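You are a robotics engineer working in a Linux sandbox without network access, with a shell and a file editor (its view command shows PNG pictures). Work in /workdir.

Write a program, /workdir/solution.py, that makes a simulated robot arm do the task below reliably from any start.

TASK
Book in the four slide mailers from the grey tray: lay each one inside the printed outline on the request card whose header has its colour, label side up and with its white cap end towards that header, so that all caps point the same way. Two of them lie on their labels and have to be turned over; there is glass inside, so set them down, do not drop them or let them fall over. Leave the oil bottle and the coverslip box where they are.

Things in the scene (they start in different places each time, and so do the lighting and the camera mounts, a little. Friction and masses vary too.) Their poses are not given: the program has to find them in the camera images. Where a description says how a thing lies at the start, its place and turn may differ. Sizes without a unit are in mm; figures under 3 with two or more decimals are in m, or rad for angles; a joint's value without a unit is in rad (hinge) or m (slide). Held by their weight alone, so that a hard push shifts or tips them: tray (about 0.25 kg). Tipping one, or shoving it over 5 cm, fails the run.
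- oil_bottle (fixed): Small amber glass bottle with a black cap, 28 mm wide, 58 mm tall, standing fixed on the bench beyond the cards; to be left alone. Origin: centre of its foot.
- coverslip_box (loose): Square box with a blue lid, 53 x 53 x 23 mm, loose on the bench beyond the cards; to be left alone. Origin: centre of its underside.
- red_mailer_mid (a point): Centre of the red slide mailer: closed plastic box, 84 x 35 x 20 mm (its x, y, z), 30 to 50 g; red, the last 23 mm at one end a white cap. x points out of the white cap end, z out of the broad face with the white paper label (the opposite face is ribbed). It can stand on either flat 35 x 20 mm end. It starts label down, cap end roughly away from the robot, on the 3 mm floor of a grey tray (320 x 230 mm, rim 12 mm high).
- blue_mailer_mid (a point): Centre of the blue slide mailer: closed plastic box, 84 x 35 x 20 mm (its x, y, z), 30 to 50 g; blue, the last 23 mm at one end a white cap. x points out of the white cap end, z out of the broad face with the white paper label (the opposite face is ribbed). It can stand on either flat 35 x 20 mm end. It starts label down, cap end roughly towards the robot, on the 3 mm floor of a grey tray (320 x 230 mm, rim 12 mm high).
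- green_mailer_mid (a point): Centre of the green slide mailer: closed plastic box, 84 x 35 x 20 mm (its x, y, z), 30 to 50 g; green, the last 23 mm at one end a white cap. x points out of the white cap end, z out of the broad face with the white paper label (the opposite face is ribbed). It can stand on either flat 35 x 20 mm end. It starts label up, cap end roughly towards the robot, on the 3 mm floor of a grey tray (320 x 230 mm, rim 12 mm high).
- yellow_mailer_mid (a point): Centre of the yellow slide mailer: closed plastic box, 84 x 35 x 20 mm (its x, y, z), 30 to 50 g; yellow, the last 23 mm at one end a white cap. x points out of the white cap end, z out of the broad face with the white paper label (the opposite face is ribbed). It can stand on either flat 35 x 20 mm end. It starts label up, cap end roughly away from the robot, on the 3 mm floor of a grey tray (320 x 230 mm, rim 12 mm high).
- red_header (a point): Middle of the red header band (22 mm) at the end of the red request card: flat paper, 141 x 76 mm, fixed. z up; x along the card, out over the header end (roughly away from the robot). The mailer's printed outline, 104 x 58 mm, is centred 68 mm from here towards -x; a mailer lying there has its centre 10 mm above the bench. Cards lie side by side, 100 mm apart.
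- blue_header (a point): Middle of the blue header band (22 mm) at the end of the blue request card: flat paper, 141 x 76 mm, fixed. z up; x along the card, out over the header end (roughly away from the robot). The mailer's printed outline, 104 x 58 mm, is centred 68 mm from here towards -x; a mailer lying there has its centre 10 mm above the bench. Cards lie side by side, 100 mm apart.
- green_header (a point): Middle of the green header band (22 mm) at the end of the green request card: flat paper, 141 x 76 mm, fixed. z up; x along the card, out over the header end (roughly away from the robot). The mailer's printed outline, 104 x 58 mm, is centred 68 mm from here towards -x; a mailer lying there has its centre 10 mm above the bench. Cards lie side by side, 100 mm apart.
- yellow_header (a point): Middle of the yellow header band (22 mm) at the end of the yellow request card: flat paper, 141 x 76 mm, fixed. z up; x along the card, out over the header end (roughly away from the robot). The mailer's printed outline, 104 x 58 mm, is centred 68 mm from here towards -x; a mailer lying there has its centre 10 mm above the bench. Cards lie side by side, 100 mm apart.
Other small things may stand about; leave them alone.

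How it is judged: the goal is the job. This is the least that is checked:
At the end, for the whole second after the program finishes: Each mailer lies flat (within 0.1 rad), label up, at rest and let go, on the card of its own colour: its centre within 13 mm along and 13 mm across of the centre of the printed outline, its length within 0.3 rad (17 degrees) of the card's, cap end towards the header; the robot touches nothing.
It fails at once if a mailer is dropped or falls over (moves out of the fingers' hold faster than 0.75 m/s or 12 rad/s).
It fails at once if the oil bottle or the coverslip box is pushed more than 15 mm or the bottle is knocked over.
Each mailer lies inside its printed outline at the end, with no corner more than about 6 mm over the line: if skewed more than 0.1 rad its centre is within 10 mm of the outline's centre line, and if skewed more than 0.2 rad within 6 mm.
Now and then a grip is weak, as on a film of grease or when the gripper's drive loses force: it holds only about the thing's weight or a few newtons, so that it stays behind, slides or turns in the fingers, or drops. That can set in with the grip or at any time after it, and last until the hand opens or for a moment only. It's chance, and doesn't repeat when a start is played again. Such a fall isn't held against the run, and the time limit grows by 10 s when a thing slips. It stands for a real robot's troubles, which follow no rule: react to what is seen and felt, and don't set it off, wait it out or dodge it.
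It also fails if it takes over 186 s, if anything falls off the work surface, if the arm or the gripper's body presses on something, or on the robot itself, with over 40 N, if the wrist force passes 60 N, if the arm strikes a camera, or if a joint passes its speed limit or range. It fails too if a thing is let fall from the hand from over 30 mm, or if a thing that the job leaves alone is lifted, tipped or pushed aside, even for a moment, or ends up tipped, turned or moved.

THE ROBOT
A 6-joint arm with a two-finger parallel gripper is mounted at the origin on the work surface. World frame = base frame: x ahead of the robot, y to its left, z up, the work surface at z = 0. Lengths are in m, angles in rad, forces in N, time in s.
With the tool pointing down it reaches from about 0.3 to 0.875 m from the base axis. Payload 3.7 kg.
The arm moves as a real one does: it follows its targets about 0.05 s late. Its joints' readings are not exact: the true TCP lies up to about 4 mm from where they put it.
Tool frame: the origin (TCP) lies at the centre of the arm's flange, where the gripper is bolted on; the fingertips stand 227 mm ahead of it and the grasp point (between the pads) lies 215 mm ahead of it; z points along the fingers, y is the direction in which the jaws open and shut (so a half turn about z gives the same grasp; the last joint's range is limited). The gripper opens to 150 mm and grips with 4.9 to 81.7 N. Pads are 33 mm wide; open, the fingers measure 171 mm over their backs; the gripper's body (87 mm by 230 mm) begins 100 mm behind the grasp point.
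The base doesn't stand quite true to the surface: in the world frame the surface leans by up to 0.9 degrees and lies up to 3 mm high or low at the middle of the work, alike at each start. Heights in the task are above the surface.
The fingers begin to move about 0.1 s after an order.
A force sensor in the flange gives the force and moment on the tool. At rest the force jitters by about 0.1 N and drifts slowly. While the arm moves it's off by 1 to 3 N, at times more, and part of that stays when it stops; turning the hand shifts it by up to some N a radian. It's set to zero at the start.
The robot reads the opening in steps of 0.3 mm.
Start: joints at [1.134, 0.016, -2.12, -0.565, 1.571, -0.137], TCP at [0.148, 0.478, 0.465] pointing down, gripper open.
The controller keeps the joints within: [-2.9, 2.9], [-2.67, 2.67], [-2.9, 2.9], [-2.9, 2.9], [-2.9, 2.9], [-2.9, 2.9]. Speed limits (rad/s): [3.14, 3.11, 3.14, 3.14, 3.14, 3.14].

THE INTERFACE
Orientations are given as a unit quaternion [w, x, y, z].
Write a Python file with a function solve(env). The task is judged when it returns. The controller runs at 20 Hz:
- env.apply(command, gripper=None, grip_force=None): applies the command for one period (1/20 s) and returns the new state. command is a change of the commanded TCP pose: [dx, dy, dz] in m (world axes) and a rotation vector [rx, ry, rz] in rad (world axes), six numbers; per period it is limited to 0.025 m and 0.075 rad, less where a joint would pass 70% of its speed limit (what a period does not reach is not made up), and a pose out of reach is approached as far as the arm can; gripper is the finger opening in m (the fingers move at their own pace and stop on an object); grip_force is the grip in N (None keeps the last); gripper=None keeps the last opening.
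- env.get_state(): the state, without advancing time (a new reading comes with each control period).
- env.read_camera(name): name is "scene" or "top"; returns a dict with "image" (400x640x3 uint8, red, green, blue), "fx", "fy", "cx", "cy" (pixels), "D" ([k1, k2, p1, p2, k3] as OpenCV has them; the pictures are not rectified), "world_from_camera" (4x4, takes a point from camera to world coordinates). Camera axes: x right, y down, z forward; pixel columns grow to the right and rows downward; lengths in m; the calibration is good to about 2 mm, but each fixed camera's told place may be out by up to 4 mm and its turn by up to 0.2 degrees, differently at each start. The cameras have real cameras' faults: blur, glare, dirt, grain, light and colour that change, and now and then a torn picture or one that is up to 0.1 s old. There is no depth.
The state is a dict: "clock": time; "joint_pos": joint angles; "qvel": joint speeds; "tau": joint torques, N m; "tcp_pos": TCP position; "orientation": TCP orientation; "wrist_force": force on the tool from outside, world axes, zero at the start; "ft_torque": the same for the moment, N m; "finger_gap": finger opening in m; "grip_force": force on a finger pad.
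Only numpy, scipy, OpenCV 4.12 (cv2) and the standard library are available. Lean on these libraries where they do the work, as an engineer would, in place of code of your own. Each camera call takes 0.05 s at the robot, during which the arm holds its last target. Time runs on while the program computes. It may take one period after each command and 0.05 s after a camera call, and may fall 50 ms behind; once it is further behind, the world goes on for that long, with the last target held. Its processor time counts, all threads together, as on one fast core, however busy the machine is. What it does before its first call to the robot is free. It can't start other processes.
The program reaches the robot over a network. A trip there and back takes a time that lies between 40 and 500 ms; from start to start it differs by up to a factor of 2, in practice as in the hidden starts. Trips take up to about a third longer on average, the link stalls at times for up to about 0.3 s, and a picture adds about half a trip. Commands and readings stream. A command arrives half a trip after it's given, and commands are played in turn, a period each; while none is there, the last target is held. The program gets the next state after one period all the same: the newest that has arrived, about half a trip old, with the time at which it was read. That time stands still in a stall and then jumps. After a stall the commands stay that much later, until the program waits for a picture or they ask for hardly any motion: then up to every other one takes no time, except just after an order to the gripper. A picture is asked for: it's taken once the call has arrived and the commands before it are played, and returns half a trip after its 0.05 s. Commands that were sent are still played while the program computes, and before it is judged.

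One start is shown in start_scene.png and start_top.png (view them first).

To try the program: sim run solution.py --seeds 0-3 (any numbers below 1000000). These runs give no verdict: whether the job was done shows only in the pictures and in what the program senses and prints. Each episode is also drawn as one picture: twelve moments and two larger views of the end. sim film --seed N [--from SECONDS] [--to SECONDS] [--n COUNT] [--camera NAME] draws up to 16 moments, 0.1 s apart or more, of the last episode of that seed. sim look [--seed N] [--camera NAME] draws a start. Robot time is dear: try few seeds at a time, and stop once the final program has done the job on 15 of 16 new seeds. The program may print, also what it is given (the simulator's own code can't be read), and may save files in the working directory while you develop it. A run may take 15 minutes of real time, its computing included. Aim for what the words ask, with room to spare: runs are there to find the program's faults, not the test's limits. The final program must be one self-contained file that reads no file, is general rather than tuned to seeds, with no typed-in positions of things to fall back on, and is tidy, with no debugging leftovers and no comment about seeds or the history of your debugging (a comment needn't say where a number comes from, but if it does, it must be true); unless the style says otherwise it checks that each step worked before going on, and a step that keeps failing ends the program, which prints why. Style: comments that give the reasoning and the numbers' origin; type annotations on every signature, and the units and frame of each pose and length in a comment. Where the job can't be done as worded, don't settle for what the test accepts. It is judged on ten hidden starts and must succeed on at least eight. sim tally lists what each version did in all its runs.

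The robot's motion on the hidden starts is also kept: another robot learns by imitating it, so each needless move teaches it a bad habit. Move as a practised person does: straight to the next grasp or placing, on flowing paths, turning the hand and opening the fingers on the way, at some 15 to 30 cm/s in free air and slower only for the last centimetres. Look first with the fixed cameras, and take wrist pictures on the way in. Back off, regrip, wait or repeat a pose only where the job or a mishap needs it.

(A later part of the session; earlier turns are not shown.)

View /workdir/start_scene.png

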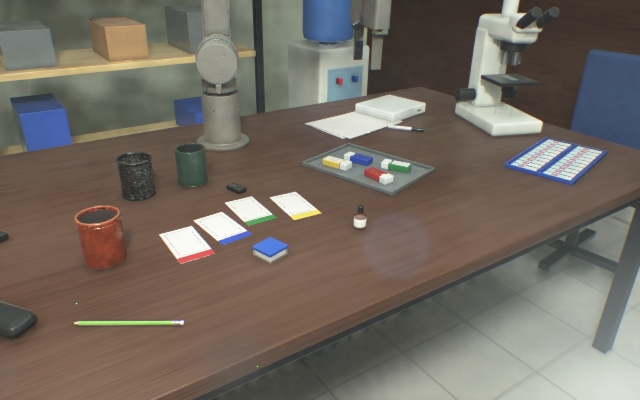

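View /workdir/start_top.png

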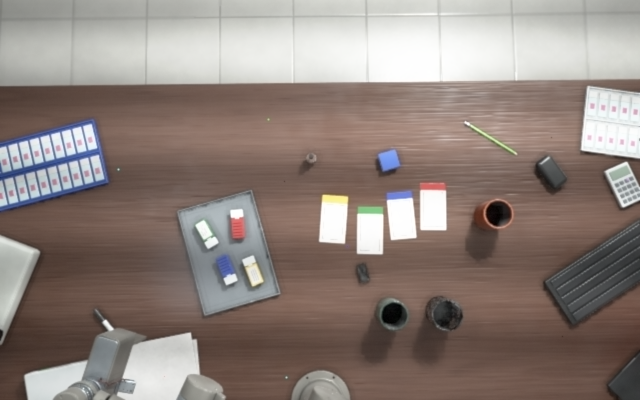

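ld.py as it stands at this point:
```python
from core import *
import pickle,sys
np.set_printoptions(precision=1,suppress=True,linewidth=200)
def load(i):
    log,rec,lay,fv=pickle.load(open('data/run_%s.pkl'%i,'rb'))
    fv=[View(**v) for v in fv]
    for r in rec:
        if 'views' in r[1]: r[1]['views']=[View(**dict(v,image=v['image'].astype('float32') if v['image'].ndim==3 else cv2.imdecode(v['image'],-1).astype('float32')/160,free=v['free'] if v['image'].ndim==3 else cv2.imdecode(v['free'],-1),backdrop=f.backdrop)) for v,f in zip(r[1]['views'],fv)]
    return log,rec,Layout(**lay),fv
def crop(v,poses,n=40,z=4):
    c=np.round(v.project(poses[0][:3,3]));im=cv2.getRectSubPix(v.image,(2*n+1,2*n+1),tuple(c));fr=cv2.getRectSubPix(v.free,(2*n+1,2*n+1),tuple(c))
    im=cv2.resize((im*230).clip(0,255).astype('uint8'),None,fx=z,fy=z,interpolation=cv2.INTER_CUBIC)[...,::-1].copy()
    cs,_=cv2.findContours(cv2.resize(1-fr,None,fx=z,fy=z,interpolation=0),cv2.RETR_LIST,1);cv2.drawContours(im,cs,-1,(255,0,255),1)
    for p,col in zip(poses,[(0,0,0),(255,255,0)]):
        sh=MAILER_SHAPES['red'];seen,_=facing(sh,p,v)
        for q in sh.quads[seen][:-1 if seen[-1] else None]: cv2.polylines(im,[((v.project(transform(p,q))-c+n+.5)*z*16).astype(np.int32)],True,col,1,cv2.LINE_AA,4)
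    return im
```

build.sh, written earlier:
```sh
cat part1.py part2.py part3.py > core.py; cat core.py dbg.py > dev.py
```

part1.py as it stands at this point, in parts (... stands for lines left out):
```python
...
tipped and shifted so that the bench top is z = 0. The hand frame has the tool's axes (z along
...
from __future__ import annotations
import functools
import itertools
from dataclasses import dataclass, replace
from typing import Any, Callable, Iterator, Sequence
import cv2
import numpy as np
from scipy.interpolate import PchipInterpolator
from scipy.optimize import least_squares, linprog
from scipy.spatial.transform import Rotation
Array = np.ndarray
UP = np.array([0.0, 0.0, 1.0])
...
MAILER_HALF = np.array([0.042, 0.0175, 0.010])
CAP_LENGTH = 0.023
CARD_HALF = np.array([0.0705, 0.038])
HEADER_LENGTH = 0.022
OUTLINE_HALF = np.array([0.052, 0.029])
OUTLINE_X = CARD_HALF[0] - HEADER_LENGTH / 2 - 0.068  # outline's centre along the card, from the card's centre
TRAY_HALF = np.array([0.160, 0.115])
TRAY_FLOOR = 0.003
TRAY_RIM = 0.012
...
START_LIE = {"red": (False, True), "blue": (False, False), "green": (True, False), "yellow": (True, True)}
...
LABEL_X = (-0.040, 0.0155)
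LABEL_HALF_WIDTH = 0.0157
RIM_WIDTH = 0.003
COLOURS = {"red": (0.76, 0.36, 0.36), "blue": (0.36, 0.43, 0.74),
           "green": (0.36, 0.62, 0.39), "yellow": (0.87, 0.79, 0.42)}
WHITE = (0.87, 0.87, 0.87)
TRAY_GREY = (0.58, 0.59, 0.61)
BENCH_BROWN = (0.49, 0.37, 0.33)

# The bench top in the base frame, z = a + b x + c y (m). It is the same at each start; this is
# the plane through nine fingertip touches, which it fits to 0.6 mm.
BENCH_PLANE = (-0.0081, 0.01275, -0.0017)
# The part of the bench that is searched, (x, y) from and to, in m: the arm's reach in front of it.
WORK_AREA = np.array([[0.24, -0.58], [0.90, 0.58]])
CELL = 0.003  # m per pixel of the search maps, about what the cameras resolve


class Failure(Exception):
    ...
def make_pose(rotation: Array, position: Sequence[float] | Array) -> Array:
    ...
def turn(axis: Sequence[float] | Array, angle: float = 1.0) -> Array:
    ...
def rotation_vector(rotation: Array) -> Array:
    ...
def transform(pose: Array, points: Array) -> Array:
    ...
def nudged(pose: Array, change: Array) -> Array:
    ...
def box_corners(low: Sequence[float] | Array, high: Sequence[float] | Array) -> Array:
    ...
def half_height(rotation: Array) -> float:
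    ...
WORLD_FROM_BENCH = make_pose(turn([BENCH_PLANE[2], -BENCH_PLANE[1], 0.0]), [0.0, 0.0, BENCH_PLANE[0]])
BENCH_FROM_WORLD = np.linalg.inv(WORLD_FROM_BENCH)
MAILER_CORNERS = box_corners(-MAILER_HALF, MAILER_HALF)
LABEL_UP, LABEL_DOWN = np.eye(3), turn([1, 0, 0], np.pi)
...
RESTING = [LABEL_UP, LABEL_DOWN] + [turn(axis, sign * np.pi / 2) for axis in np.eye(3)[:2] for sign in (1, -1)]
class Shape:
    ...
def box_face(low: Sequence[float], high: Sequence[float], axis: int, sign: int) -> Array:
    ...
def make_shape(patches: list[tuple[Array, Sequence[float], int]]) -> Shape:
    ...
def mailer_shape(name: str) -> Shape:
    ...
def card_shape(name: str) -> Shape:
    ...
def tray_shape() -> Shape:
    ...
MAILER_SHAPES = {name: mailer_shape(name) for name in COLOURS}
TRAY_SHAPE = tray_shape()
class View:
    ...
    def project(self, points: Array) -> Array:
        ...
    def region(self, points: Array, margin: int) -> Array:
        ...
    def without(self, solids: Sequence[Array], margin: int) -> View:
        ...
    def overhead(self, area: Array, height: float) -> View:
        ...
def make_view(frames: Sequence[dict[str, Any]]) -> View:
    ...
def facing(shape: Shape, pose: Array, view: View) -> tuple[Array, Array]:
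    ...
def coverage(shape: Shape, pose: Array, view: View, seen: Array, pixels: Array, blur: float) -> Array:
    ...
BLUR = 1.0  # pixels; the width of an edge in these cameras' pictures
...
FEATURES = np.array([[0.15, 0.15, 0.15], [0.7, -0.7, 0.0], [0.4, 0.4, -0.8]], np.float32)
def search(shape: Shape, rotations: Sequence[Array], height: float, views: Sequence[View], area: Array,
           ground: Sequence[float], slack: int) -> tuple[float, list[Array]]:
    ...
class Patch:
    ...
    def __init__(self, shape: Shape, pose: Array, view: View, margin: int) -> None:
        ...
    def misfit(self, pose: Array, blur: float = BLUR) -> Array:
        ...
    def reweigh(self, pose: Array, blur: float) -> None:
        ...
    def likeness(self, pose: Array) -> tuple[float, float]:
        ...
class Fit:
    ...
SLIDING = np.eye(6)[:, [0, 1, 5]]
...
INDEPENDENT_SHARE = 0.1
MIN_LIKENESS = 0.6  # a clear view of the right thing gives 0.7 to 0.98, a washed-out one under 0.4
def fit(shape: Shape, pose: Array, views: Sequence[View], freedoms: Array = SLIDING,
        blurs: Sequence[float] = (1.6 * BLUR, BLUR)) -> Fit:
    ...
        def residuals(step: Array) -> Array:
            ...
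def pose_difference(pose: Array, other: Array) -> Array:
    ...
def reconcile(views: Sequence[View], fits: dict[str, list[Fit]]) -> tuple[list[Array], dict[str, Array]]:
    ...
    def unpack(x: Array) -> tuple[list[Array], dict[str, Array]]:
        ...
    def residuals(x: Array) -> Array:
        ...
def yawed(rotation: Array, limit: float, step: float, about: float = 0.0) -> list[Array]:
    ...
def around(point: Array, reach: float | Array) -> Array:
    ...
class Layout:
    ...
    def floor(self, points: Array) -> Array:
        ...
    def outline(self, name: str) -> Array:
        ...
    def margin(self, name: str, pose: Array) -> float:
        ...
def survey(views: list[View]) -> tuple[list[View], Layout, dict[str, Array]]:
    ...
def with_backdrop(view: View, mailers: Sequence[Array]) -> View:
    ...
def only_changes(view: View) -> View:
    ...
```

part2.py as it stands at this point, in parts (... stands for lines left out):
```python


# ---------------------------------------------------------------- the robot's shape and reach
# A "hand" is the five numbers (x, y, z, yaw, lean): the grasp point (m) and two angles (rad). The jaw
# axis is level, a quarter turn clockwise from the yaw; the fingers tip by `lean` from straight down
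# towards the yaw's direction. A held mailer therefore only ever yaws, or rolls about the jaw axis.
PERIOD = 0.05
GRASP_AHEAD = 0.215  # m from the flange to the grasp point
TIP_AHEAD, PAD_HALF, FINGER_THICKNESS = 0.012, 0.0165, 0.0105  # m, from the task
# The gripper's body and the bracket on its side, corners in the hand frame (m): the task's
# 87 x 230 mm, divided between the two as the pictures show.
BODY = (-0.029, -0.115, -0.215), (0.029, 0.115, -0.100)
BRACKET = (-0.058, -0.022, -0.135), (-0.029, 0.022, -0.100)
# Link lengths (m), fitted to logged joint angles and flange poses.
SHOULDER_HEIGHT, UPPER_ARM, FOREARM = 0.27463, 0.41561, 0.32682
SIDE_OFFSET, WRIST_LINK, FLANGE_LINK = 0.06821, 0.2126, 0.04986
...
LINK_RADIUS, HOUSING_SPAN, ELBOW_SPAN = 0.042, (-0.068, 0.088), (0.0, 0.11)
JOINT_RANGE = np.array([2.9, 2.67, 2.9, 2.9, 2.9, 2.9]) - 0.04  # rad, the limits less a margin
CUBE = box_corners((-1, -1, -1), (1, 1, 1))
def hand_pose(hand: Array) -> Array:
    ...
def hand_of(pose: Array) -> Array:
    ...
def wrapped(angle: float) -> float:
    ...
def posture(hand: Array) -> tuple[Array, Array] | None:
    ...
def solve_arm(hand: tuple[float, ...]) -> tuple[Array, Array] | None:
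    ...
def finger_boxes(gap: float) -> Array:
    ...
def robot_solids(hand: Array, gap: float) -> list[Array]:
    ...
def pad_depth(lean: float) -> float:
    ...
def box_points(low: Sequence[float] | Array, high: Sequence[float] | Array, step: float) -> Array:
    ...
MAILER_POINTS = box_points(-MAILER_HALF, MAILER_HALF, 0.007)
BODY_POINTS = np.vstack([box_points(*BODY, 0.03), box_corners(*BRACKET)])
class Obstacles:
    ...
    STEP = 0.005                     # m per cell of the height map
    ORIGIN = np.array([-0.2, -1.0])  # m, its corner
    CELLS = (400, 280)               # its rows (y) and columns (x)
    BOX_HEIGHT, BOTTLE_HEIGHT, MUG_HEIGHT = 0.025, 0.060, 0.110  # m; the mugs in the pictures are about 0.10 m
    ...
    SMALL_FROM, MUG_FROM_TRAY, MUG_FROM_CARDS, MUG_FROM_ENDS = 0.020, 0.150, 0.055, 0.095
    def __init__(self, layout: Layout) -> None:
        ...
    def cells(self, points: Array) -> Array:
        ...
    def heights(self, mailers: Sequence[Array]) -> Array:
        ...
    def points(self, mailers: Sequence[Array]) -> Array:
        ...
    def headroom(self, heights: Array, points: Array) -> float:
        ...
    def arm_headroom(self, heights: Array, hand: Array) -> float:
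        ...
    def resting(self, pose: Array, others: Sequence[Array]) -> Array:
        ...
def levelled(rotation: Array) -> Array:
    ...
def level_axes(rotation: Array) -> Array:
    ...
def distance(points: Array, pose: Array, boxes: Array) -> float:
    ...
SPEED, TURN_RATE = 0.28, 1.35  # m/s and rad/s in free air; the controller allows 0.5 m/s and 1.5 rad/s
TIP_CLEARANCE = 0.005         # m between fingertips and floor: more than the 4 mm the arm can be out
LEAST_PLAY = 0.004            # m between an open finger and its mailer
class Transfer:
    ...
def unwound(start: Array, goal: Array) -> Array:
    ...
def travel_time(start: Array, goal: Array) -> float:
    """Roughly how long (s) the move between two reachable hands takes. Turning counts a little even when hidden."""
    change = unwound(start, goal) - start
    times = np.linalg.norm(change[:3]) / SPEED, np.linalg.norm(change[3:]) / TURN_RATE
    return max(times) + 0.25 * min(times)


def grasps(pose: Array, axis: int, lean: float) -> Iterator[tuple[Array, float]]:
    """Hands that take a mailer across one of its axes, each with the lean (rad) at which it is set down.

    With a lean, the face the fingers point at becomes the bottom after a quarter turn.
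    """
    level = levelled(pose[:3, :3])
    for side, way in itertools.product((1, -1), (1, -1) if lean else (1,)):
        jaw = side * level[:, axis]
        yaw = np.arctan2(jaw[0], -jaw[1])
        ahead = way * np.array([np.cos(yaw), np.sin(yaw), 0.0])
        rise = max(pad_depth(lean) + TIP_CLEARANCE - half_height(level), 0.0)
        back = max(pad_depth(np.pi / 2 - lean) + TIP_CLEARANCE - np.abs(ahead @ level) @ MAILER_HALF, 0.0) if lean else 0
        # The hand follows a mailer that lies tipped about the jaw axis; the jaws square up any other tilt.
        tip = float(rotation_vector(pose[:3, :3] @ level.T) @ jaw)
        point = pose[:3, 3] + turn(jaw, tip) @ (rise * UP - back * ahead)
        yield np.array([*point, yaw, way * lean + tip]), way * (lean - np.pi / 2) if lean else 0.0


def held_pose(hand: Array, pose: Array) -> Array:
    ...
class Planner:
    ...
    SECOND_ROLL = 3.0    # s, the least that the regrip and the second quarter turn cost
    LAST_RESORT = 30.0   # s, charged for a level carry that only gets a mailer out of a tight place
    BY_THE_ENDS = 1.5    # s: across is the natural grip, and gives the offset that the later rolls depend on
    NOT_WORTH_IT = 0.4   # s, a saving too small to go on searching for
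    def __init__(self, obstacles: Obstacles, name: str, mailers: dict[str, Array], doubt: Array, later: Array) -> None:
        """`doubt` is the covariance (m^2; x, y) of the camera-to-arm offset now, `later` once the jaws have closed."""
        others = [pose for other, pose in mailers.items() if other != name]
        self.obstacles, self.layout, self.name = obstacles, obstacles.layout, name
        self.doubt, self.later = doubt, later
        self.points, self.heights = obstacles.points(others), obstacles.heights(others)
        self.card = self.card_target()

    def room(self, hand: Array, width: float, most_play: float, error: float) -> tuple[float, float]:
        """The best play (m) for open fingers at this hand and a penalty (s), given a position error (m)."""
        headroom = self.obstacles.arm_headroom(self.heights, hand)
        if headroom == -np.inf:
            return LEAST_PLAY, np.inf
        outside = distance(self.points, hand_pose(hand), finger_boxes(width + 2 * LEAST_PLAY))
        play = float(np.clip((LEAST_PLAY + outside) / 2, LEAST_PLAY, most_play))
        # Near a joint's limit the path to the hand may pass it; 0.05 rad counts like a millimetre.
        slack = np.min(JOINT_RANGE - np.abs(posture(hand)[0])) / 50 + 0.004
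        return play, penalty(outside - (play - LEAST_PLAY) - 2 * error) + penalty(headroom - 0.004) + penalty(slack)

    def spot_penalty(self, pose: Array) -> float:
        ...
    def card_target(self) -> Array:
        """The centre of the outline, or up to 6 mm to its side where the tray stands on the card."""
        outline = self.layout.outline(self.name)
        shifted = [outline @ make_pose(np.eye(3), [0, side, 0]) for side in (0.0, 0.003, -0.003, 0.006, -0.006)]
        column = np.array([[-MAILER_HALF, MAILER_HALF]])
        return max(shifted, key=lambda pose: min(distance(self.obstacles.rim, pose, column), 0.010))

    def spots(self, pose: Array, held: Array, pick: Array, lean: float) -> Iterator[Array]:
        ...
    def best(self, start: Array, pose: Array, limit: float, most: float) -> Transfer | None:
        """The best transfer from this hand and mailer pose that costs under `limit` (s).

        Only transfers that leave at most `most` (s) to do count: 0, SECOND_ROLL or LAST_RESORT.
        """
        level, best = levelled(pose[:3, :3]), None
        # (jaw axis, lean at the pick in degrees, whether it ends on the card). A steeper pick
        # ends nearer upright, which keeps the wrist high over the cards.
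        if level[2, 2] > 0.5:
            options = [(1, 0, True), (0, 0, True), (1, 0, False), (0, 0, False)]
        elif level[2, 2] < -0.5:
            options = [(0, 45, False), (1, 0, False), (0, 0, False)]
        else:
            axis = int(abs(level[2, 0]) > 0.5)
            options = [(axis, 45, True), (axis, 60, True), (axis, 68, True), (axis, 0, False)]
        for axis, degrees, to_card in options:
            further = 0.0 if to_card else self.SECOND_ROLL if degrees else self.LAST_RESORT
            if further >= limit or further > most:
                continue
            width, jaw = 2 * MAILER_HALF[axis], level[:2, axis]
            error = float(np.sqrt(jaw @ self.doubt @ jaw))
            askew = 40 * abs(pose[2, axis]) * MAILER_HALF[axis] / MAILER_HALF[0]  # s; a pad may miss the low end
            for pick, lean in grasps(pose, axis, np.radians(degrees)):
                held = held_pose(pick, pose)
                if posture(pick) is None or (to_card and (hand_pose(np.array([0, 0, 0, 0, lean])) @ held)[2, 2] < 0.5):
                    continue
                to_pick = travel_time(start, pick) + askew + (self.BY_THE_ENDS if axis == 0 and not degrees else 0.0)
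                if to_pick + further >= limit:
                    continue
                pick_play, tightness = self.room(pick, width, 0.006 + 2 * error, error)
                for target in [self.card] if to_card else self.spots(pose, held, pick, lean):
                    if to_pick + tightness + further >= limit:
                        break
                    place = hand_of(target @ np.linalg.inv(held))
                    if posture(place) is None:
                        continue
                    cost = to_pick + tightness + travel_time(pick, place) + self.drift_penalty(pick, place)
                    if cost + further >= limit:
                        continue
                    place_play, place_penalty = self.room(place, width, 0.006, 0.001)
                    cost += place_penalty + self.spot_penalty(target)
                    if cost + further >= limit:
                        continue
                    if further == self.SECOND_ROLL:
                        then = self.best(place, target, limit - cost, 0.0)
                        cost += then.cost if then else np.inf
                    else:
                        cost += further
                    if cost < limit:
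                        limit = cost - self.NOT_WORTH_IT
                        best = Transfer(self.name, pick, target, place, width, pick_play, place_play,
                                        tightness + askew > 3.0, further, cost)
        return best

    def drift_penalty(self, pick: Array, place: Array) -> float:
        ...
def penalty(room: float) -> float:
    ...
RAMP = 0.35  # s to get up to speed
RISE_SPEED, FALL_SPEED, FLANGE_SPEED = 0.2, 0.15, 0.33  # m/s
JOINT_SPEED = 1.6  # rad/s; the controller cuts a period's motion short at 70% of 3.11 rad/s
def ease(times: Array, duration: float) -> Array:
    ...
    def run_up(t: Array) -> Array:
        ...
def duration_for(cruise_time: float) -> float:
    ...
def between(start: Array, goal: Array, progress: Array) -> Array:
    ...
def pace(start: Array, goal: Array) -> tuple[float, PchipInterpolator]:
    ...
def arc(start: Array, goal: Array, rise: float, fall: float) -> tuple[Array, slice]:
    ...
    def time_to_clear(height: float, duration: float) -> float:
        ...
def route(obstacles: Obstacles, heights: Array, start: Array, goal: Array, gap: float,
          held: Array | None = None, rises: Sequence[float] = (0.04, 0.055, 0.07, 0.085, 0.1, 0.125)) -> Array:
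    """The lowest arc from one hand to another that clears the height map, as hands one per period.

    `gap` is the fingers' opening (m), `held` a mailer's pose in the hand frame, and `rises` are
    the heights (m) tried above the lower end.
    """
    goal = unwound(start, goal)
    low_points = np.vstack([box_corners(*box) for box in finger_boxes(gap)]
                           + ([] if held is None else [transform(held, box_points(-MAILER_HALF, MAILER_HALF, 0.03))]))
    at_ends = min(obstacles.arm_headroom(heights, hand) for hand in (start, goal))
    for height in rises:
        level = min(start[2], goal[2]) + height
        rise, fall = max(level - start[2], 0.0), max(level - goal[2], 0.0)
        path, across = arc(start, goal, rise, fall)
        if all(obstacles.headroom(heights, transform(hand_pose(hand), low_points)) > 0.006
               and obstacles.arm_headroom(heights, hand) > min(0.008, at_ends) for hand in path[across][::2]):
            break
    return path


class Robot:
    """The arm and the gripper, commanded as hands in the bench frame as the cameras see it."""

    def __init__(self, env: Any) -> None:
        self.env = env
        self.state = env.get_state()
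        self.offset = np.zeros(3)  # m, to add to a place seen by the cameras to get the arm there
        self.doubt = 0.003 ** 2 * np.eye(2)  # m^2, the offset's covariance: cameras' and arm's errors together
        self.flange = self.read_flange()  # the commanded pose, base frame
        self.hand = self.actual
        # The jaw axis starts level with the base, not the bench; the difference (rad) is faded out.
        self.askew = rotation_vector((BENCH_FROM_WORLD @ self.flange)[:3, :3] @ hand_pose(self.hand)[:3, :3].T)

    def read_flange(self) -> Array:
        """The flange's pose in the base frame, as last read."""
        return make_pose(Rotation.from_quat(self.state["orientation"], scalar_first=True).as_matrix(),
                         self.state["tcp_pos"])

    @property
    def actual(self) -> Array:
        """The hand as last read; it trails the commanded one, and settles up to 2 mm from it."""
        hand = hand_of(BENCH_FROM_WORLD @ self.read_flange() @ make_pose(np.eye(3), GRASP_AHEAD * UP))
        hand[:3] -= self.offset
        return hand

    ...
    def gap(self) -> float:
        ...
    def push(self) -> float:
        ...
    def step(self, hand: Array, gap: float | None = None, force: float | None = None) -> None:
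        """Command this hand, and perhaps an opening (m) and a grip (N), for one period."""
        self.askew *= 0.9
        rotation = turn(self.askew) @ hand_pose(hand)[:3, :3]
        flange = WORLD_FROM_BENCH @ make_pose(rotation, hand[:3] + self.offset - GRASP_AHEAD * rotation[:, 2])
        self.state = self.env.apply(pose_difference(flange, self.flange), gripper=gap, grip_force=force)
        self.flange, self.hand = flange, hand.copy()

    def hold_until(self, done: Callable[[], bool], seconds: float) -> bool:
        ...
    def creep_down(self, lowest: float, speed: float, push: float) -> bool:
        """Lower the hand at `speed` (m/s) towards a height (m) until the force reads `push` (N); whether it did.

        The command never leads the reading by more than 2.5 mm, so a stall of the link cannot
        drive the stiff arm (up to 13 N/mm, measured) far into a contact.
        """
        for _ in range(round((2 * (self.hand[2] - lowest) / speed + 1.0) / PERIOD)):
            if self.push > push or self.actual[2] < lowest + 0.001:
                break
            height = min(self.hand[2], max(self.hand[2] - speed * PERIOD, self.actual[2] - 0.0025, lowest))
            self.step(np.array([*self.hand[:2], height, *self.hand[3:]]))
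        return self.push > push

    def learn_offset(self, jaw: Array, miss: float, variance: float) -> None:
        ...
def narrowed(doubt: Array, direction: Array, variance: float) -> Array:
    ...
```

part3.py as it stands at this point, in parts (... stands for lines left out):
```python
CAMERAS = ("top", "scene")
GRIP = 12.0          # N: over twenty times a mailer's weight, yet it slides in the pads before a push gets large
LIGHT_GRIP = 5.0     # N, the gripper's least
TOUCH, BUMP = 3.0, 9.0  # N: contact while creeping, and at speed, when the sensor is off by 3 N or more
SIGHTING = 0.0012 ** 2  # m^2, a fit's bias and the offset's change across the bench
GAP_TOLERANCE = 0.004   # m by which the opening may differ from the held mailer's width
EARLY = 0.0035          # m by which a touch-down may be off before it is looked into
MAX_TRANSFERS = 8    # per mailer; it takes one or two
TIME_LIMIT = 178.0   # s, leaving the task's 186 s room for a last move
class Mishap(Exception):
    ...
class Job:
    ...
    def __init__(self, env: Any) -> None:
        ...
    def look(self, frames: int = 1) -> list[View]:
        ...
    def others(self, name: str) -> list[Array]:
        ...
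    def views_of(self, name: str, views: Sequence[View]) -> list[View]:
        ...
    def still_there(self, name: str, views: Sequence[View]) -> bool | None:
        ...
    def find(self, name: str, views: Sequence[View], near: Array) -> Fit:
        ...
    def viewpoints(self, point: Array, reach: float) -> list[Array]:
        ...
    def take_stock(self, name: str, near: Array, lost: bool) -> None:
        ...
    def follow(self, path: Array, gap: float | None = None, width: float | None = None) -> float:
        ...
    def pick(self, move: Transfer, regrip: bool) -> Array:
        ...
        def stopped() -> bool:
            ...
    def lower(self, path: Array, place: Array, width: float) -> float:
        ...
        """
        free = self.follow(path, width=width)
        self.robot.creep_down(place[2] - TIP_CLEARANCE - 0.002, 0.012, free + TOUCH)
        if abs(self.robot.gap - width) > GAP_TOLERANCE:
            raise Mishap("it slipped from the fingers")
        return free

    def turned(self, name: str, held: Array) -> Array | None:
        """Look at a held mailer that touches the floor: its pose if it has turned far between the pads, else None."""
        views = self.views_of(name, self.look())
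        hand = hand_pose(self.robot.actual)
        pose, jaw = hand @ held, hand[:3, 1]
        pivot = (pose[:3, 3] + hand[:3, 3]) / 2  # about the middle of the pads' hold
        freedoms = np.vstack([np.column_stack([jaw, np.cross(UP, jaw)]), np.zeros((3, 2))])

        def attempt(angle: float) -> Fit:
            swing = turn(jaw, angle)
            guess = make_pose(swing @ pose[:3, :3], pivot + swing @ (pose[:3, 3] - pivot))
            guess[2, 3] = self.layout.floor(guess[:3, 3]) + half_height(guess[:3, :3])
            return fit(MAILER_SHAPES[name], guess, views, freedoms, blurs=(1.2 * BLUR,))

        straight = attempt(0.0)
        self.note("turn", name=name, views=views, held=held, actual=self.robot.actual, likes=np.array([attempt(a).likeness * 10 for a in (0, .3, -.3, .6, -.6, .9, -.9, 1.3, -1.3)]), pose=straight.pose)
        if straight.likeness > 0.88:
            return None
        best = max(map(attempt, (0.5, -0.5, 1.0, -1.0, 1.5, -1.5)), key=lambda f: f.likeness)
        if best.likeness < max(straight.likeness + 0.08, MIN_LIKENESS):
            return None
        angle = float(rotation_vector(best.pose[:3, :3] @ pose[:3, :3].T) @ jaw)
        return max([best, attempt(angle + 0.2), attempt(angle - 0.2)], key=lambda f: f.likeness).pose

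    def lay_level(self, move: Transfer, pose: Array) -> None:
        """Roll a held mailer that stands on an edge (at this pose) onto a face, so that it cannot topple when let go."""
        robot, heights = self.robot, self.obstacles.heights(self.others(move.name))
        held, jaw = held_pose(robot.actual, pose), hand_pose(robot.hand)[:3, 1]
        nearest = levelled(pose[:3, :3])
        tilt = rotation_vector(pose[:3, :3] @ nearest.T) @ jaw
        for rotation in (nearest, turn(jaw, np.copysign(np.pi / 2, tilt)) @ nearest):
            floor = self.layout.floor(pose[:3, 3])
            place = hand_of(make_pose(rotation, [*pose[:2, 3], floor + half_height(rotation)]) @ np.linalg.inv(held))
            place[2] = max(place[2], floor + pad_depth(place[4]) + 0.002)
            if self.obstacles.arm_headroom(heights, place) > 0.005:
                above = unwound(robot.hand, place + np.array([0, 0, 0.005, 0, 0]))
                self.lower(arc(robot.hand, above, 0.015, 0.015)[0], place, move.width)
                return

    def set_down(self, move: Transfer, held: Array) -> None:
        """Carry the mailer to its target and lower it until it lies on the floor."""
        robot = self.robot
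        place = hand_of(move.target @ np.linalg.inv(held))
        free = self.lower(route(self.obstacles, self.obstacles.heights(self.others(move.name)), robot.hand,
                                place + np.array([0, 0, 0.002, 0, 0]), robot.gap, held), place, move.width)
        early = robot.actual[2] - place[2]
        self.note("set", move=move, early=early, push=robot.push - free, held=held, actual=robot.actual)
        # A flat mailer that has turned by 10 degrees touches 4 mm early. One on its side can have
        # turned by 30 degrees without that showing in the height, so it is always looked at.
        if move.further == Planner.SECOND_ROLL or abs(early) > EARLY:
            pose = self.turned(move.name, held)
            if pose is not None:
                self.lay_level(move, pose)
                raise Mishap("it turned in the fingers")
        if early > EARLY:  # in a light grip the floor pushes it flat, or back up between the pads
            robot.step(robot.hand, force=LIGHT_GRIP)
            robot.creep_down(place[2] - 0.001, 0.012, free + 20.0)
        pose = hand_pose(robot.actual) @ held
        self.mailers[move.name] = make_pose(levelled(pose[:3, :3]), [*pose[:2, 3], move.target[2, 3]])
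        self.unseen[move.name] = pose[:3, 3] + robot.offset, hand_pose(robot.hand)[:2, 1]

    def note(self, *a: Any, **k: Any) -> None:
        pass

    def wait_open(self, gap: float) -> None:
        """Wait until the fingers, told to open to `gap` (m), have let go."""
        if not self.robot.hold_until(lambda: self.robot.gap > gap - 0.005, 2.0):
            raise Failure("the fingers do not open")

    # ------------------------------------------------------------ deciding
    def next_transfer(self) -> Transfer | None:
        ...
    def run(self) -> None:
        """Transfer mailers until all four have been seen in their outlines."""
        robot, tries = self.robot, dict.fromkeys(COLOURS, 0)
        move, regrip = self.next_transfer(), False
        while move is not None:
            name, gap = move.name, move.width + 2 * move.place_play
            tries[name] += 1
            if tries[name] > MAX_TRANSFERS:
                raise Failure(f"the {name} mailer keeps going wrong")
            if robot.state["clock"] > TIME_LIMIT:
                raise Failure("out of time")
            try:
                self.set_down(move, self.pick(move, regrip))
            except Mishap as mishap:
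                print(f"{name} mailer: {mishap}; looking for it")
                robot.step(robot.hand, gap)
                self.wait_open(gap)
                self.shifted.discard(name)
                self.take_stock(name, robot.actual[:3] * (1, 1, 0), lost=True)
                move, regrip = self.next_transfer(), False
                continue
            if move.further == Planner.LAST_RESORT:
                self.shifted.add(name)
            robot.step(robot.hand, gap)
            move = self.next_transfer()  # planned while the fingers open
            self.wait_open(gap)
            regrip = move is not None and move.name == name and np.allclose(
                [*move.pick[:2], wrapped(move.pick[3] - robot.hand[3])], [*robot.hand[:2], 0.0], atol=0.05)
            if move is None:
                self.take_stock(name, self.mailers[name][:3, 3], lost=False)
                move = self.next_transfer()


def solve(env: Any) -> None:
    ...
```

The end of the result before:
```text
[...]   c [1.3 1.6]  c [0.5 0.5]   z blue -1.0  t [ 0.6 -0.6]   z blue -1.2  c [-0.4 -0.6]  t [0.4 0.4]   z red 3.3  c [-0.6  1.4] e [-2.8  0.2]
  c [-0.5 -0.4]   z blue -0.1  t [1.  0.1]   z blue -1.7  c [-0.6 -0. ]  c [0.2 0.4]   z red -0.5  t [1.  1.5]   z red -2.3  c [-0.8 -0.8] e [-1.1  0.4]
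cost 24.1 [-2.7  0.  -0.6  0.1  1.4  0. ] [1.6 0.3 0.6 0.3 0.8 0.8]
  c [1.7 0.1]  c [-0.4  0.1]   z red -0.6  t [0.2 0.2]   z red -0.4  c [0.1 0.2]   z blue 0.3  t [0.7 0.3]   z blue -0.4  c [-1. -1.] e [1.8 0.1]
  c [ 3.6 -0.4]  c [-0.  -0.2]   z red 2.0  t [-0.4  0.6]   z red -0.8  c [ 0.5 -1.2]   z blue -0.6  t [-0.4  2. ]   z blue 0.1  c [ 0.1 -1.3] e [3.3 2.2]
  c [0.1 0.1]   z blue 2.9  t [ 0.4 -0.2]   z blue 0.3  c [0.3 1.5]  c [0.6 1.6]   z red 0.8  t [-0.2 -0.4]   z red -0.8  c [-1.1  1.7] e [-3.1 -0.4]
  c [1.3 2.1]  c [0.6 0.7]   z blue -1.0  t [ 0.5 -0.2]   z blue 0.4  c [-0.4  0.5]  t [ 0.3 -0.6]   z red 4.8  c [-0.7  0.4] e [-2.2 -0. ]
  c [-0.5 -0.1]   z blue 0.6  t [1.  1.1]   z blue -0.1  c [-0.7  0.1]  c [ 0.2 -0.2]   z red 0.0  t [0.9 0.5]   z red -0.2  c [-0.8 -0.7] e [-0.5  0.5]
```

```bash
cd /workdir; cat > t5.py <<'E'
from ld import *
log,rec,lay,fv=load(sys.argv[1]);k=int(sys.argv[2])
P=[r for r in rec if r[0]=='plan'];r=P[k];n=r[1]['move']['name'];ob=Obstacles(lay);pl=Planner(ob,n,r[2],np.eye(2)*1e-6,np.eye(2)*1e-6)
for pose in (P[k-1][1]['move']['target'],r[2][n]):
  print(pose[:3,3]*1e3)
  for deg in (45,60,68):
    for pick,lean in grasps(pose,0,np.radians(deg)):
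        held=held_pose(pick,pose)
        if (hand_pose(np.array([0,0,0,0,lean]))@held)[2,2]<.5: continue
        place=hand_of(pl.card@np.linalg.inv(held))
        print(deg,pick*[1e3,1e3,1e3,57,57],'%.1f %.1f'%(pl.room(pick,.084,.008,.001)[1],pl.room(place,.084,.006,.001)[1]),'%.0f %.0f'%tuple(1e3*ob.arm_headroom(pl.heights,h) for h in (pick,place)),posture(pick)[0],posture(place)[0],posture(place)[1][3]*1e3)
E
python3 t5.py 525 5; python3 t5.py 558 5
```

```text
[525.5 141.7  20.5]
45 [521.5 156.3  28.2 104.5 -44.8] 0.1 128.6 18 -55 [ 0.5  0.8 -2.1 -1.1  0.8 -1.2] [-0.9  0.9 -1.4 -0.1  2.1 -2.5] [ 347.8 -449.5  337.3]
45 [521.5 156.3  28.2 -74.5  44.8] 0.1 87.3 18 -35 [ 0.5  0.8 -2.1 -1.1  0.8  1.9] [-0.9  0.9 -1.4 -0.1  2.1  0.6] [ 347.8 -449.5  337.3]
60 [521.9 154.9  28.3 104.5 -59.7] 0.1 75.6 18 -29 [ 0.6  0.8 -2.  -0.8  0.6 -1. ] [-0.9  0.8 -1.6 -0.5  2.  -2.4] [ 332.6 -384.8  331.2]
60 [521.9 154.9  28.3 -74.5  59.7] 0.2 1.1 16 11 [ 0.6  0.8 -2.  -0.8  0.6  2.1] [-0.9  0.8 -1.6 -0.5  2.   0.8] [ 332.6 -384.8  331.2]
68 [522.3 153.6  27.8 104.5 -67.6] 6.6 51.5 5 -17 [ 0.6  0.8 -1.9 -0.5  0.5 -0.8] [-0.8  0.7 -1.8 -0.7  1.9 -2.3] [ 327.5 -352.4  322.6]
68 [522.3 153.6  27.8 -74.5  67.6] 19.1 0.0 -1 44 [ 0.6  0.8 -1.9 -0.5  0.5  2.3] [-0.8  0.7 -1.8 -0.7  1.9  0.8] [ 327.5 -352.4  322.6]
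[526.3 142.8  20.5]
45 [522.4 157.4  28.2 104.5 -44.8] 0.1 128.6 18 -55 [ 0.5  0.8 -2.1 -1.1  0.8 -1.2] [-0.9  0.9 -1.4 -0.1  2.1 -2.5] [ 347.8 -449.5  337.3]
45 [522.4 157.4  28.2 -74.6  44.8] 0.1 87.3 18 -35 [ 0.5  0.8 -2.1 -1.1  0.8  1.9] [-0.9  0.9 -1.4 -0.1  2.1  0.6] [ 347.8 -449.5  337.3]
60 [522.8 155.9  28.3 104.5 -59.7] 31.7 75.6 -7 -29 [ 0.6  0.8 -2.  -0.8  0.6 -1. ] [-0.9  0.8 -1.6 -0.5  2.  -2.4] [ 332.6 -384.8  331.2]
60 [522.8 155.9  28.3 -74.6  59.7] 31.7 1.1 -7 11 [ 0.6  0.8 -2.  -0.8  0.6  2.1] [-0.9  0.8 -1.6 -0.5  2.   0.8] [ 332.6 -384.8  331.2]
68 [523.2 154.7  27.8 104.5 -67.6] 6.6 51.5 5 -17 [ 0.6  0.8 -1.9 -0.5  0.5 -0.8] [-0.8  0.7 -1.8 -0.7  1.9 -2.3] [ 327.5 -352.4  322.6]
68 [523.2 154.7  27.8 -74.6  67.6] 19.1 0.0 -1 44 [ 0.6  0.8 -1.9 -0.5  0.5  2.3] [-0.8  0.7 -1.8 -0.7  1.9  0.8] [ 327.5 -352.4  322.6]
[613.2  93.5  20.5]
45 [620.4 106.8  28.2  61.  -44.8] 0.0 3.3 39 15 [ 0.3  0.9 -1.3 -0.1  1.  -0.6] [-0.5  0.7 -2.  -0.6  2.2 -2.3] [ 360.4 -213.   310.3]
45 [ 620.4  106.8   28.2 -118.1   44.8] 22.6 3.3 -2 15 [ 0.3  0.9 -1.3 -0.1  1.   2.5] [-0.5  0.7 -2.  -0.6  2.2  0.9] [ 360.4 -213.   310.3]
60 [619.7 105.5  28.3  61.  -59.7] 31.7 4.3 -7 36 [ 0.3  1.1 -1.   0.4  0.9 -0.4] [-0.5  0.7 -2.1 -0.9  2.  -2.1] [ 342.4 -167.   306.1]
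60 [ 619.7  105.5   28.3 -118.1   59.7] 82.8 4.3 -32 36 [ 0.3  1.1 -1.   0.4  0.9  2.7] [-0.5  0.7 -2.1 -0.9  2.   1.1] [ 342.4 -167.   306.1]
68 [619.1 104.3  27.8  61.  -67.6] 68.0 7.9 -25 44 [ 0.3  1.2 -0.7  0.7  0.9 -0.3] [-0.4  0.7 -2.1 -1.1  1.9 -2. ] [ 337.4 -143.2  301.7]
68 [ 619.1  104.3   27.8 -118.1   67.6] 117.0 7.9 -49 44 [ 0.3  1.2 -0.7  0.7  0.9  2.8] [-0.4  0.7 -2.1 -1.1  1.9  1.1] [ 337.4 -143.2  301.7]
[613.5  94.   20.5]
45 [620.7 107.3  28.2  61.  -44.8] 0.0 3.3 39 15 [ 0.3  0.9 -1.3 -0.1  1.  -0.6] [-0.5  0.7 -2.  -0.6  2.2 -2.3] [ 360.4 -213.   310.3]
45 [ 620.7  107.3   28.2 -118.1   44.8] 22.6 3.3 -2 15 [ 0.3  0.9 -1.3 -0.1  1.   2.5] [-0.5  0.7 -2.  -0.6  2.2  0.9] [ 360.4 -213.   310.3]
60 [620.  106.   28.3  61.  -59.7] 31.7 4.3 -7 36 [ 0.3  1.1 -1.   0.4  0.9 -0.4] [-0.5  0.7 -2.1 -0.9  2.  -2.1] [ 342.4 -167.   306.1]
60 [ 620.   106.    28.3 -118.1   59.7] 82.8 4.3 -32 36 [ 0.3  1.1 -1.   0.4  0.9  2.7] [-0.5  0.7 -2.1 -0.9  2.   1.1] [ 342.4 -167.   306.1]
68 [619.4 104.8  27.8  61.  -67.6] 68.0 7.9 -25 44 [ 0.3  1.2 -0.7  0.7  0.9 -0.3] [-0.4  0.7 -2.1 -1.1  1.9 -2. ] [ 337.4 -143.2  301.7]
68 [ 619.4  104.8   27.8 -118.1   67.6] 117.0 7.9 -49 44 [ 0.3  1.2 -0.7  0.7  0.9  2.8] [-0.4  0.7 -2.1 -1.1  1.9  1.1] [ 337.4 -143.2  301.7]
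```

```bash
cd /workdir; python3 - <<'E'
def rep(a,b):
    global s
    assert a in s,a
    s=s.replace(a,b)
s=open('part1.py').read()
rep('''# The bench top in the base frame, z = a + b x + c y (m). It is the same at each start; this is
# the plane through nine fingertip touches, which it fits to 0.6 mm.
BENCH_PLANE = (-0.0081, 0.01275, -0.0017)''','''# Calibration of this arm (m), from where mailers were seen and felt after being carried and rolled:
# the fingers reach 2 mm farther than the readings say, and the arm 3 mm less far out from its base.
FINGER_EXCESS, REACH_SHORTFALL = 0.002, 0.003
# The bench top in the base frame, z = a + b x + c y (m). It is the same at each start; this is
# the plane through nine fingertip touches, which it fits to 0.6 mm.
BENCH_PLANE = (-0.0081 - FINGER_EXCESS, 0.01275, -0.0017)''')
open('part1.py','w').write(s)
s=open('part2.py').read()
rep("GRASP_AHEAD = 0.215  # m","GRASP_AHEAD = 0.215 + FINGER_EXCESS  # m")
rep("        hand[:3] -= self.offset\n","        hand[:3] -= self.correction(hand)\n")
rep("hand[:3] + self.offset - GRASP_AHEAD","hand[:3] + self.correction(hand) - GRASP_AHEAD")
rep('''    @property
    def actual''','''    def correction(self, hand: Array) -> Array:
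        """What to add (m) to a hand's place so that the arm really gets there."""
        return self.offset + REACH_SHORTFALL * np.r_[hand[:2] / np.linalg.norm(hand[:2]), 0.0]

    @property
    def actual''')
rep('''        self.card = self.card_target()
''','''        self.card = self.card_target()
        # A regrip is first planned for a mailer that may end a few millimetres off, so against wider obstacles.
        self.wider = cv2.dilate(self.heights, np.ones((3, 3)))
''')
rep("def room(self, hand: Array, width: float, most_play: float, error: float)","def room(self, heights: Array, hand: Array, width: float, most_play: float, error: float)")
rep("headroom = self.obstacles.arm_headroom(self.heights, hand)","headroom = self.obstacles.arm_headroom(heights, hand)")
rep("self.room(pick,","self.room(self.heights if most else self.wider, pick,");rep("self.room(place,","self.room(self.heights, place,")
rep('''        """The centre of the outline, or up to 6 mm to its side where the tray stands on the card."""''','''        """The centre of the outline, or up to 6 mm from it either way where the tray stands on the card."""''')
rep("make_pose(np.eye(3), [0, side, 0]) for side in (0.0, 0.003, -0.003, 0.006, -0.006)]","make_pose(np.eye(3), [along, side, 0])\n                   for along, side in itertools.product((0.0, 0.005, -0.005), (0.0, 0.003, -0.003, 0.006, -0.006))]")
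rep('''        return max(shifted, key=lambda pose: min(distance(self.obstacles.rim, pose, column), 0.010))''','''        return max(shifted, key=lambda pose: min(distance(self.obstacles.rim, pose, column), 0.010)
                   - 0.2 * np.linalg.norm(pose[:3, 3] - outline[:3, 3]))''')
rep('''                        cost += then.cost if then else np.inf
''','''                        cost += then.cost + (0.0 if is_regrip(place, then.pick) else 2.0) if then else np.inf
''')
rep('''def grasps(''','''def is_regrip(hand: Array, pick: Array) -> bool:
    """Whether open fingers at one hand get to the pick just by swinging round the mailer, with no lift."""
    return bool(np.linalg.norm(pick[:2] - hand[:2]) < 0.05 and abs(wrapped(pick[3] - hand[3])) < 0.05)


def grasps(''')
rep("back = max(pad_depth(np.pi / 2 - lean) + TIP_CLEARANCE - np.abs(ahead @ level) @ MAILER_HALF, 0.0) if lean else 0",
"""# An error of a millimetre or so in the mailer's place turns into one of height in the roll.
        back = max(pad_depth(np.pi / 2 - lean) + TIP_CLEARANCE + 0.001 - np.abs(ahead @ level) @ MAILER_HALF, 0.0) if lean else 0""")
rep("if self.push > push or self.actual[2] < lowest + 0.001:","if self.push > push or self.actual[2] < lowest + 0.0008:")
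open('part2.py','w').write(s)
s=open('part3.py').read()
rep('''move.name == name and np.allclose(
                [*move.pick[:2], wrapped(move.pick[3] - robot.hand[3])], [*robot.hand[:2], 0.0], atol=0.05)''','move.name == name and is_regrip(robot.hand, move.pick)')
a=s.index('    def lower');b=s.index('    def turned')
s=s[:a]+'''    def lowest(self, hand: Array) -> float:
        """The hand's height (m) with the fingertips 1 mm above the floor."""
        return float(self.layout.floor(hand[:3])) + pad_depth(hand[4]) + 0.001

    def lower(self, path: Array, width: float) -> float:
        """Follow a path with a mailer of this width (m), then creep until it touches: the force (N) of no contact.

        In a weak grip the mailer slides up unfelt, so the creep also ends short of the fingertips' touching.
        """
        free = self.follow(path, width=width)
        self.robot.creep_down(self.lowest(path[-1]), 0.012, free + TOUCH)
        if abs(self.robot.gap - width) > GAP_TOLERANCE:
            raise Mishap("it slipped from the fingers")
        return free

'''+s[b:]
rep('''            place[2] = max(place[2], floor + pad_depth(place[4]) + 0.002)
''','''            place[2] = max(place[2], self.lowest(place))
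''')
rep("0.015, 0.015)[0], place, move.width)","0.015, 0.015)[0], move.width)")
rep('''        free = self.lower(route(self.obstacles, self.obstacles.heights(self.others(move.name)), robot.hand,
                                place + np.array([0, 0, 0.002, 0, 0]), robot.gap, held), place, move.width)''','''        above = np.array([*place[:2], max(place[2], self.lowest(place)) + 0.002, *place[3:]])
        free = self.lower(route(self.obstacles, self.obstacles.heights(self.others(move.name)), robot.hand, above,
                                robot.gap, held), move.width)''')
rep("robot.creep_down(place[2] - 0.001, 0.012, free + 20.0)","robot.creep_down(max(place[2] - 0.001, self.lowest(place)), 0.012, free + 16.0)")
rep('''    def wait_open''','''    def start_opening(self, gap: float) -> None:
        """Tell the fingers to open to `gap` (m), and take the load off: a finger that presses on something would wedge."""
        robot = self.robot
        robot.step(np.array([*robot.hand[:2], max(robot.hand[2], robot.actual[2] + 0.0003), *robot.hand[3:]]), gap)

    def wait_open''')
s=s.replace("                robot.step(robot.hand, gap)\n","                self.start_opening(gap)\n").replace("            robot.step(robot.hand, gap)\n","            self.start_opening(gap)\n")
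rep("if move.further == Planner.SECOND_ROLL or abs(early) > EARLY:","if move.further == Planner.SECOND_ROLL or early > EARLY or (early < -EARLY and abs(move.pick[4]) > 0.5):")
open('part3.py','w').write(s)
E
cat > fault_turn.py <<'E'

# test only: grip with another lean than the program believes, as if the mailer had turned between the pads
_pick=Job.pick;_N=[0]
def _fp(self,move,regrip):
    th=0
    if abs(move.pick[4])>.5 and self.robot.state['clock']<90:
        _N[0]+=1;th=TURNS.get(_N[0],0)
    if not th: return _pick(self,move,regrip)
    th=np.radians(th)*np.sign(move.pick[4]);pose=self.mailers[move.name];H=hand_pose(move.pick);nominal=held_pose(move.pick,pose)
    pv=(pose[:3,3]+H[:3,3])/2;S=turn(H[:3,1],th);p=hand_of(make_pose(S@H[:3,:3],pv+S@(H[:3,3]-pv)));p[2]=max(p[2],self.lowest(p)+.003)
    print('INJECT',np.degrees(move.pick[4]),np.degrees(p[4]));_pick(self,replace(move,pick=p),regrip);return nominal
Job.pick=_fp
E
sh build.sh; (cat dev.py fault_turn.py; echo 'TURNS={1:-35,3:-25,5:-15}') > f1.py;  (cat dev.py fault_turn.py; echo 'TURNS={2:-35,4:-55,6:12}') > f2.py; sim run f1.py --seeds 2; sim run f2.py --seeds 3
```

```text
seed 2: ran (74.68 s, 5.73 s of it while the program computed)
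  peaks (forces smoothed over 0.04 s; joint_speed as a share of its limit): {'wrist_N': 26.69, 'joint_speed': 0.52}
  printed:
    0.0 plan yellow w35 pick [546.3 368.8  20.   14.    0. ] place [ 501.  -243.    17.     0.9    0. ] play 9 6 cost 8.2 TIGHT
    10.5   set early -0.2 push 8.0 off [0. 0.]
    10.6 plan green w84 pick [451.9 275.2  20.  -72.2   0. ] place [ 545.3 -349.    17.    95.     0. ] play 12 6 cost 9.3 
    14.0    check yellow like 0.77 [-1.4  0.6 -0.5]
    18.0   set early 0.2 push 4.3 off [ 0.  -0.5]
    18.0 plan red w84 pick [ 598.9  291.4   28.2 -100.7  -45. ] place [508.2 321.7  29.2 -59.1  45. ] play 12 6 cost 10.8 
    INJECT -45.0 -10.000000000000002
    22.6    check green like 0.78 [ 0.4  0.5 -0.1]
    24.6   set early 6.5 push 26.9 off [-0.4 -0.5]
    24.9    turn [7.7 6.2 8.5 4.9 9.3 3.2 7.9 2.2 6.9] [4.6 0.8]
    red mailer: it turned in the fingers; looking for it
    30.2    check blue like 0.79 [0.1 0.1 0.6]
    30.2    check green like 0.77 [ 0.4 -0.  -0.2]
    30.2    check yellow like 0.80 [0.1 0.2 0. ]
    30.2    found red like 0.91 [522.2 311.9  13. ] [  0.   0. -10.] yaw 32
    30.2 plan red w84 pick [526.7 304.6  28.2 -58.5 -45. ] place [508.1 321.6  29.2 -58.5  45. ] play 8 6 cost 7.7 
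    35.6   set early 4.1 push 15.6 off [-0.4 -0.5]
    35.9    turn [8.8 7.7 8.7 6.6 7.3 2.3 5.4 3.3 3.7] [1.  0.2]
    36.7 plan red w84 pick [523.7 295.4  28.3 -58.5 -60. ] place [569.2 -36.6  24.6 -83.8  30. ] play 8 6 cost 4.3 
    INJECT -59.99999999999999 -35.0
    40.9   set early 5.1 push 7.1 off [-0.4 -0.5]
    41.2    turn [6.8 5.3 7.7 2.8 7.5 3.  6.7 3.7 5.9] [-0.2  1.4]
    red mailer: it turned in the fingers; looking for it
    46.1    check blue like 0.91 [ 0.1 -0.4 -0.7]
    46.1    check green like 0.86 [ 1.7 -0.1 -0.4]
    46.1    check yellow like 0.81 [ 0.4 -0.5 -0.2]
    46.1    found red like 0.88 [573.4 -43.7  17.5] [ 0. 10.  0.] yaw 6
    46.1 plan red w84 pick [575.2 -59.8  25.2  96.4  45. ] place [569.2 -36.7  26.2  96.2 -45. ] play 8 6 cost 5.6 
    53.1   set early 3.8 push 7.0 off [-0.4 -0.5]
    53.4    turn [8.2 7.1 6.8 5.5 4.2 4.7 3.8 3.7 5.2] [0.  0.5]
    55.0 plan blue w84 pick [429.4 359.5  28.2  99.3 -45. ] place [437.9 314.2  29.2 -56.   45. ] play 8 6 cost 9.4 
    INJECT -45.0 -29.999999999999996
    58.3    check red like 0.81 [ 0.3  0.8 -1.1]
    61.6   set early 4.5 push 18.8 off [-0.5 -0.6]
    61.9    turn [8.8 7.3 9.3 4.9 8.2 2.7 5.8 3.1 3. ] [2.5 0.7]
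    64.0 plan blue w84 pick [456.5 288.2  28.2 -55.9 -45. ] place [ 529.  -137.7   26.2  -95.8   45. ] play 8 6 cost 4.2 
    68.6   set early 6.4 push 25.8 off [-0.5 -0.6]
    68.9    turn [7.2 5.5 6.3 3.  5.5 2.3 3.5 2.7 3.2] [-0.1  0. ]
    72.9    check blue like 0.71 [-0.   0.7 -1. ]
    DONE 72.9
    blue [ 0.1 -0.  -1. ] margin 9.6 | green [ 2.8  0.6 -0.7] margin 7.0 | yellow [ 0.1  0.2 -0.7] margin 9.7 | red [ 1.3  1.  -1.1] margin 8.3 | weak [(36.1, 5.0), (53.6, 5.0), (62.1, 5.0), (69.1, 5.0)] off [-0.5 -0.6  0. ]
    id 516
seed 2 drawn, picture: /workdir/pics/film_45_2.png
1 run
seed 3: ran (62.38 s, 4.59 s of it while the program computed)
  peaks (forces smoothed over 0.04 s; joint_speed as a share of its limit): {'wrist_N': 16.5, 'joint_speed': 0.51}
  printed:
    0.0 plan yellow w84 pick [696.   75.7  20.   80.8   0. ] place [ 499.9 -349.2   17.    93.     0. ] play 12 6 cost 6.8 
    9.3   set early -3.7 push 1.8 off [0. 0.]
    9.3 plan green w35 pick [540.8 117.7  20.    0.9   0. ] place [ 526.3 -147.5   17.  -173.6    0. ] play 12 6 cost 7.8 
    12.5    check yellow like 0.73 [-0.5  1.   0.1]
    16.3   set early 0.1 push 9.1 off [0.3 0. ]
    16.3 plan blue w84 pick [ 662.   138.8   28.2 -101.9  -45. ] place [690.2 148.2  29.2 -79.1  45. ] play 9 6 cost 9.6 
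    19.0    check green like 0.76 [ 0.1 -1.8 -0.4]
    21.3   set early 4.2 push 7.7 off [0.2 1.5]
    21.5    turn [9.1 7.6 9.  1.5 7.8 1.6 5.7 1.9 4. ] [ 0.2 -0.8]
    23.5 plan blue w84 pick [696.9 116.7  28.2 -79.1 -45. ] place [509.7 -60.2  26.2  92.6  45. ] play 8 6 cost 5.5 
    INJECT -45.0 -9.999999999999995
    28.6   set early 4.7 push 8.4 off [0.2 1.5]
    28.8    turn [ 5.3  3.1  7.   2.5  6.5  1.4  4.6 -0.1  4.1] [-0.   0.4]
    blue mailer: it turned in the fingers; looking for it
    33.8    check red like 0.85 [ 1.2  0.1 -0.8]
    33.8    check green like 0.75 [ 0.1 -0.2 -0.1]
    33.8    check yellow like 0.74 [-0.1  0.  -0.1]
    33.8    found blue like 0.91 [511.2 -54.4  17.5] [  0. -10.   0.] yaw 2
    33.8 plan blue w84 pick [510.7 -38.2  25.2  91.6 -45. ] place [509.7 -60.2  26.2  92.6  45. ] play 8 6 cost 3.3 
    38.9   set early -0.5 push 8.3 off [0.2 1.5]
    38.9 plan red w84 pick [553.  183.6  28.2  76.9  45. ] place [550.  206.4  29.2 109.1 -45. ] play 8 6 cost 8.5 
    INJECT 45.0 -10.0
    41.8    check blue like 0.78 [-0.1 -1.9 -1. ]
    43.4   set early 4.7 push 16.9 off [0.3 1.5]
    43.6    turn [6.3 6.5 4.8 8.1 3.9 9.4 3.3 8.  1.7] [ 2.3 -2.2]
    red mailer: it turned in the fingers; looking for it
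    48.0    check green like 0.75 [ 0.  0. -0.]
    48.0    check yellow like 0.73 [-0.1 -0.   0. ]
    48.0    check blue like 0.78 [ 0.1 -0.1 -0.1]
    48.0    found red like 0.93 [554.5 198.3  13. ] [  0.   0. -10.] yaw 19
    48.0 plan red w84 pick [557.3 190.1  28.2 108.9  45. ] place [550.6 204.1  29.2 108.9 -45. ] play 8 6 cost 8.2 
    53.4   set early 3.1 push 13.2 off [0.3 1.5]
    53.6    turn [9.1 8.9 7.7 7.7 4.8 5.8 2.8 4.2 3. ] [ 0.1 -1. ]
    53.8 plan red w84 pick [560.9 175.8  28.3 108.9  60. ] place [ 516.5 -247.6   24.6   90.9  -30. ] play 8 6 cost 4.7 
    INJECT 59.99999999999999 72.0
    59.1   set early 2.6 push 4.9 off [0.3 1.5]
    60.7    check red like 0.73 [-0.7 -2.4 -0.9]
    DONE 60.7
    green [ 0.3 -1.9 -0.5] margin 9.2 | yellow [-0.3  1.6  0.1] margin 9.8 | blue [ 0.4 -1.5 -1.1] margin 9.2 | red [ 0.1 -2.3 -0.9] margin 8.5 | weak [(21.6, 4.7), (51.4, 7.5), (53.9, 0.8), (59.2, 0.6)] off [0.6 1.6 0. ]
    id 623
seed 3 drawn, picture: /workdir/pics/film_46_3.png
1 run
```

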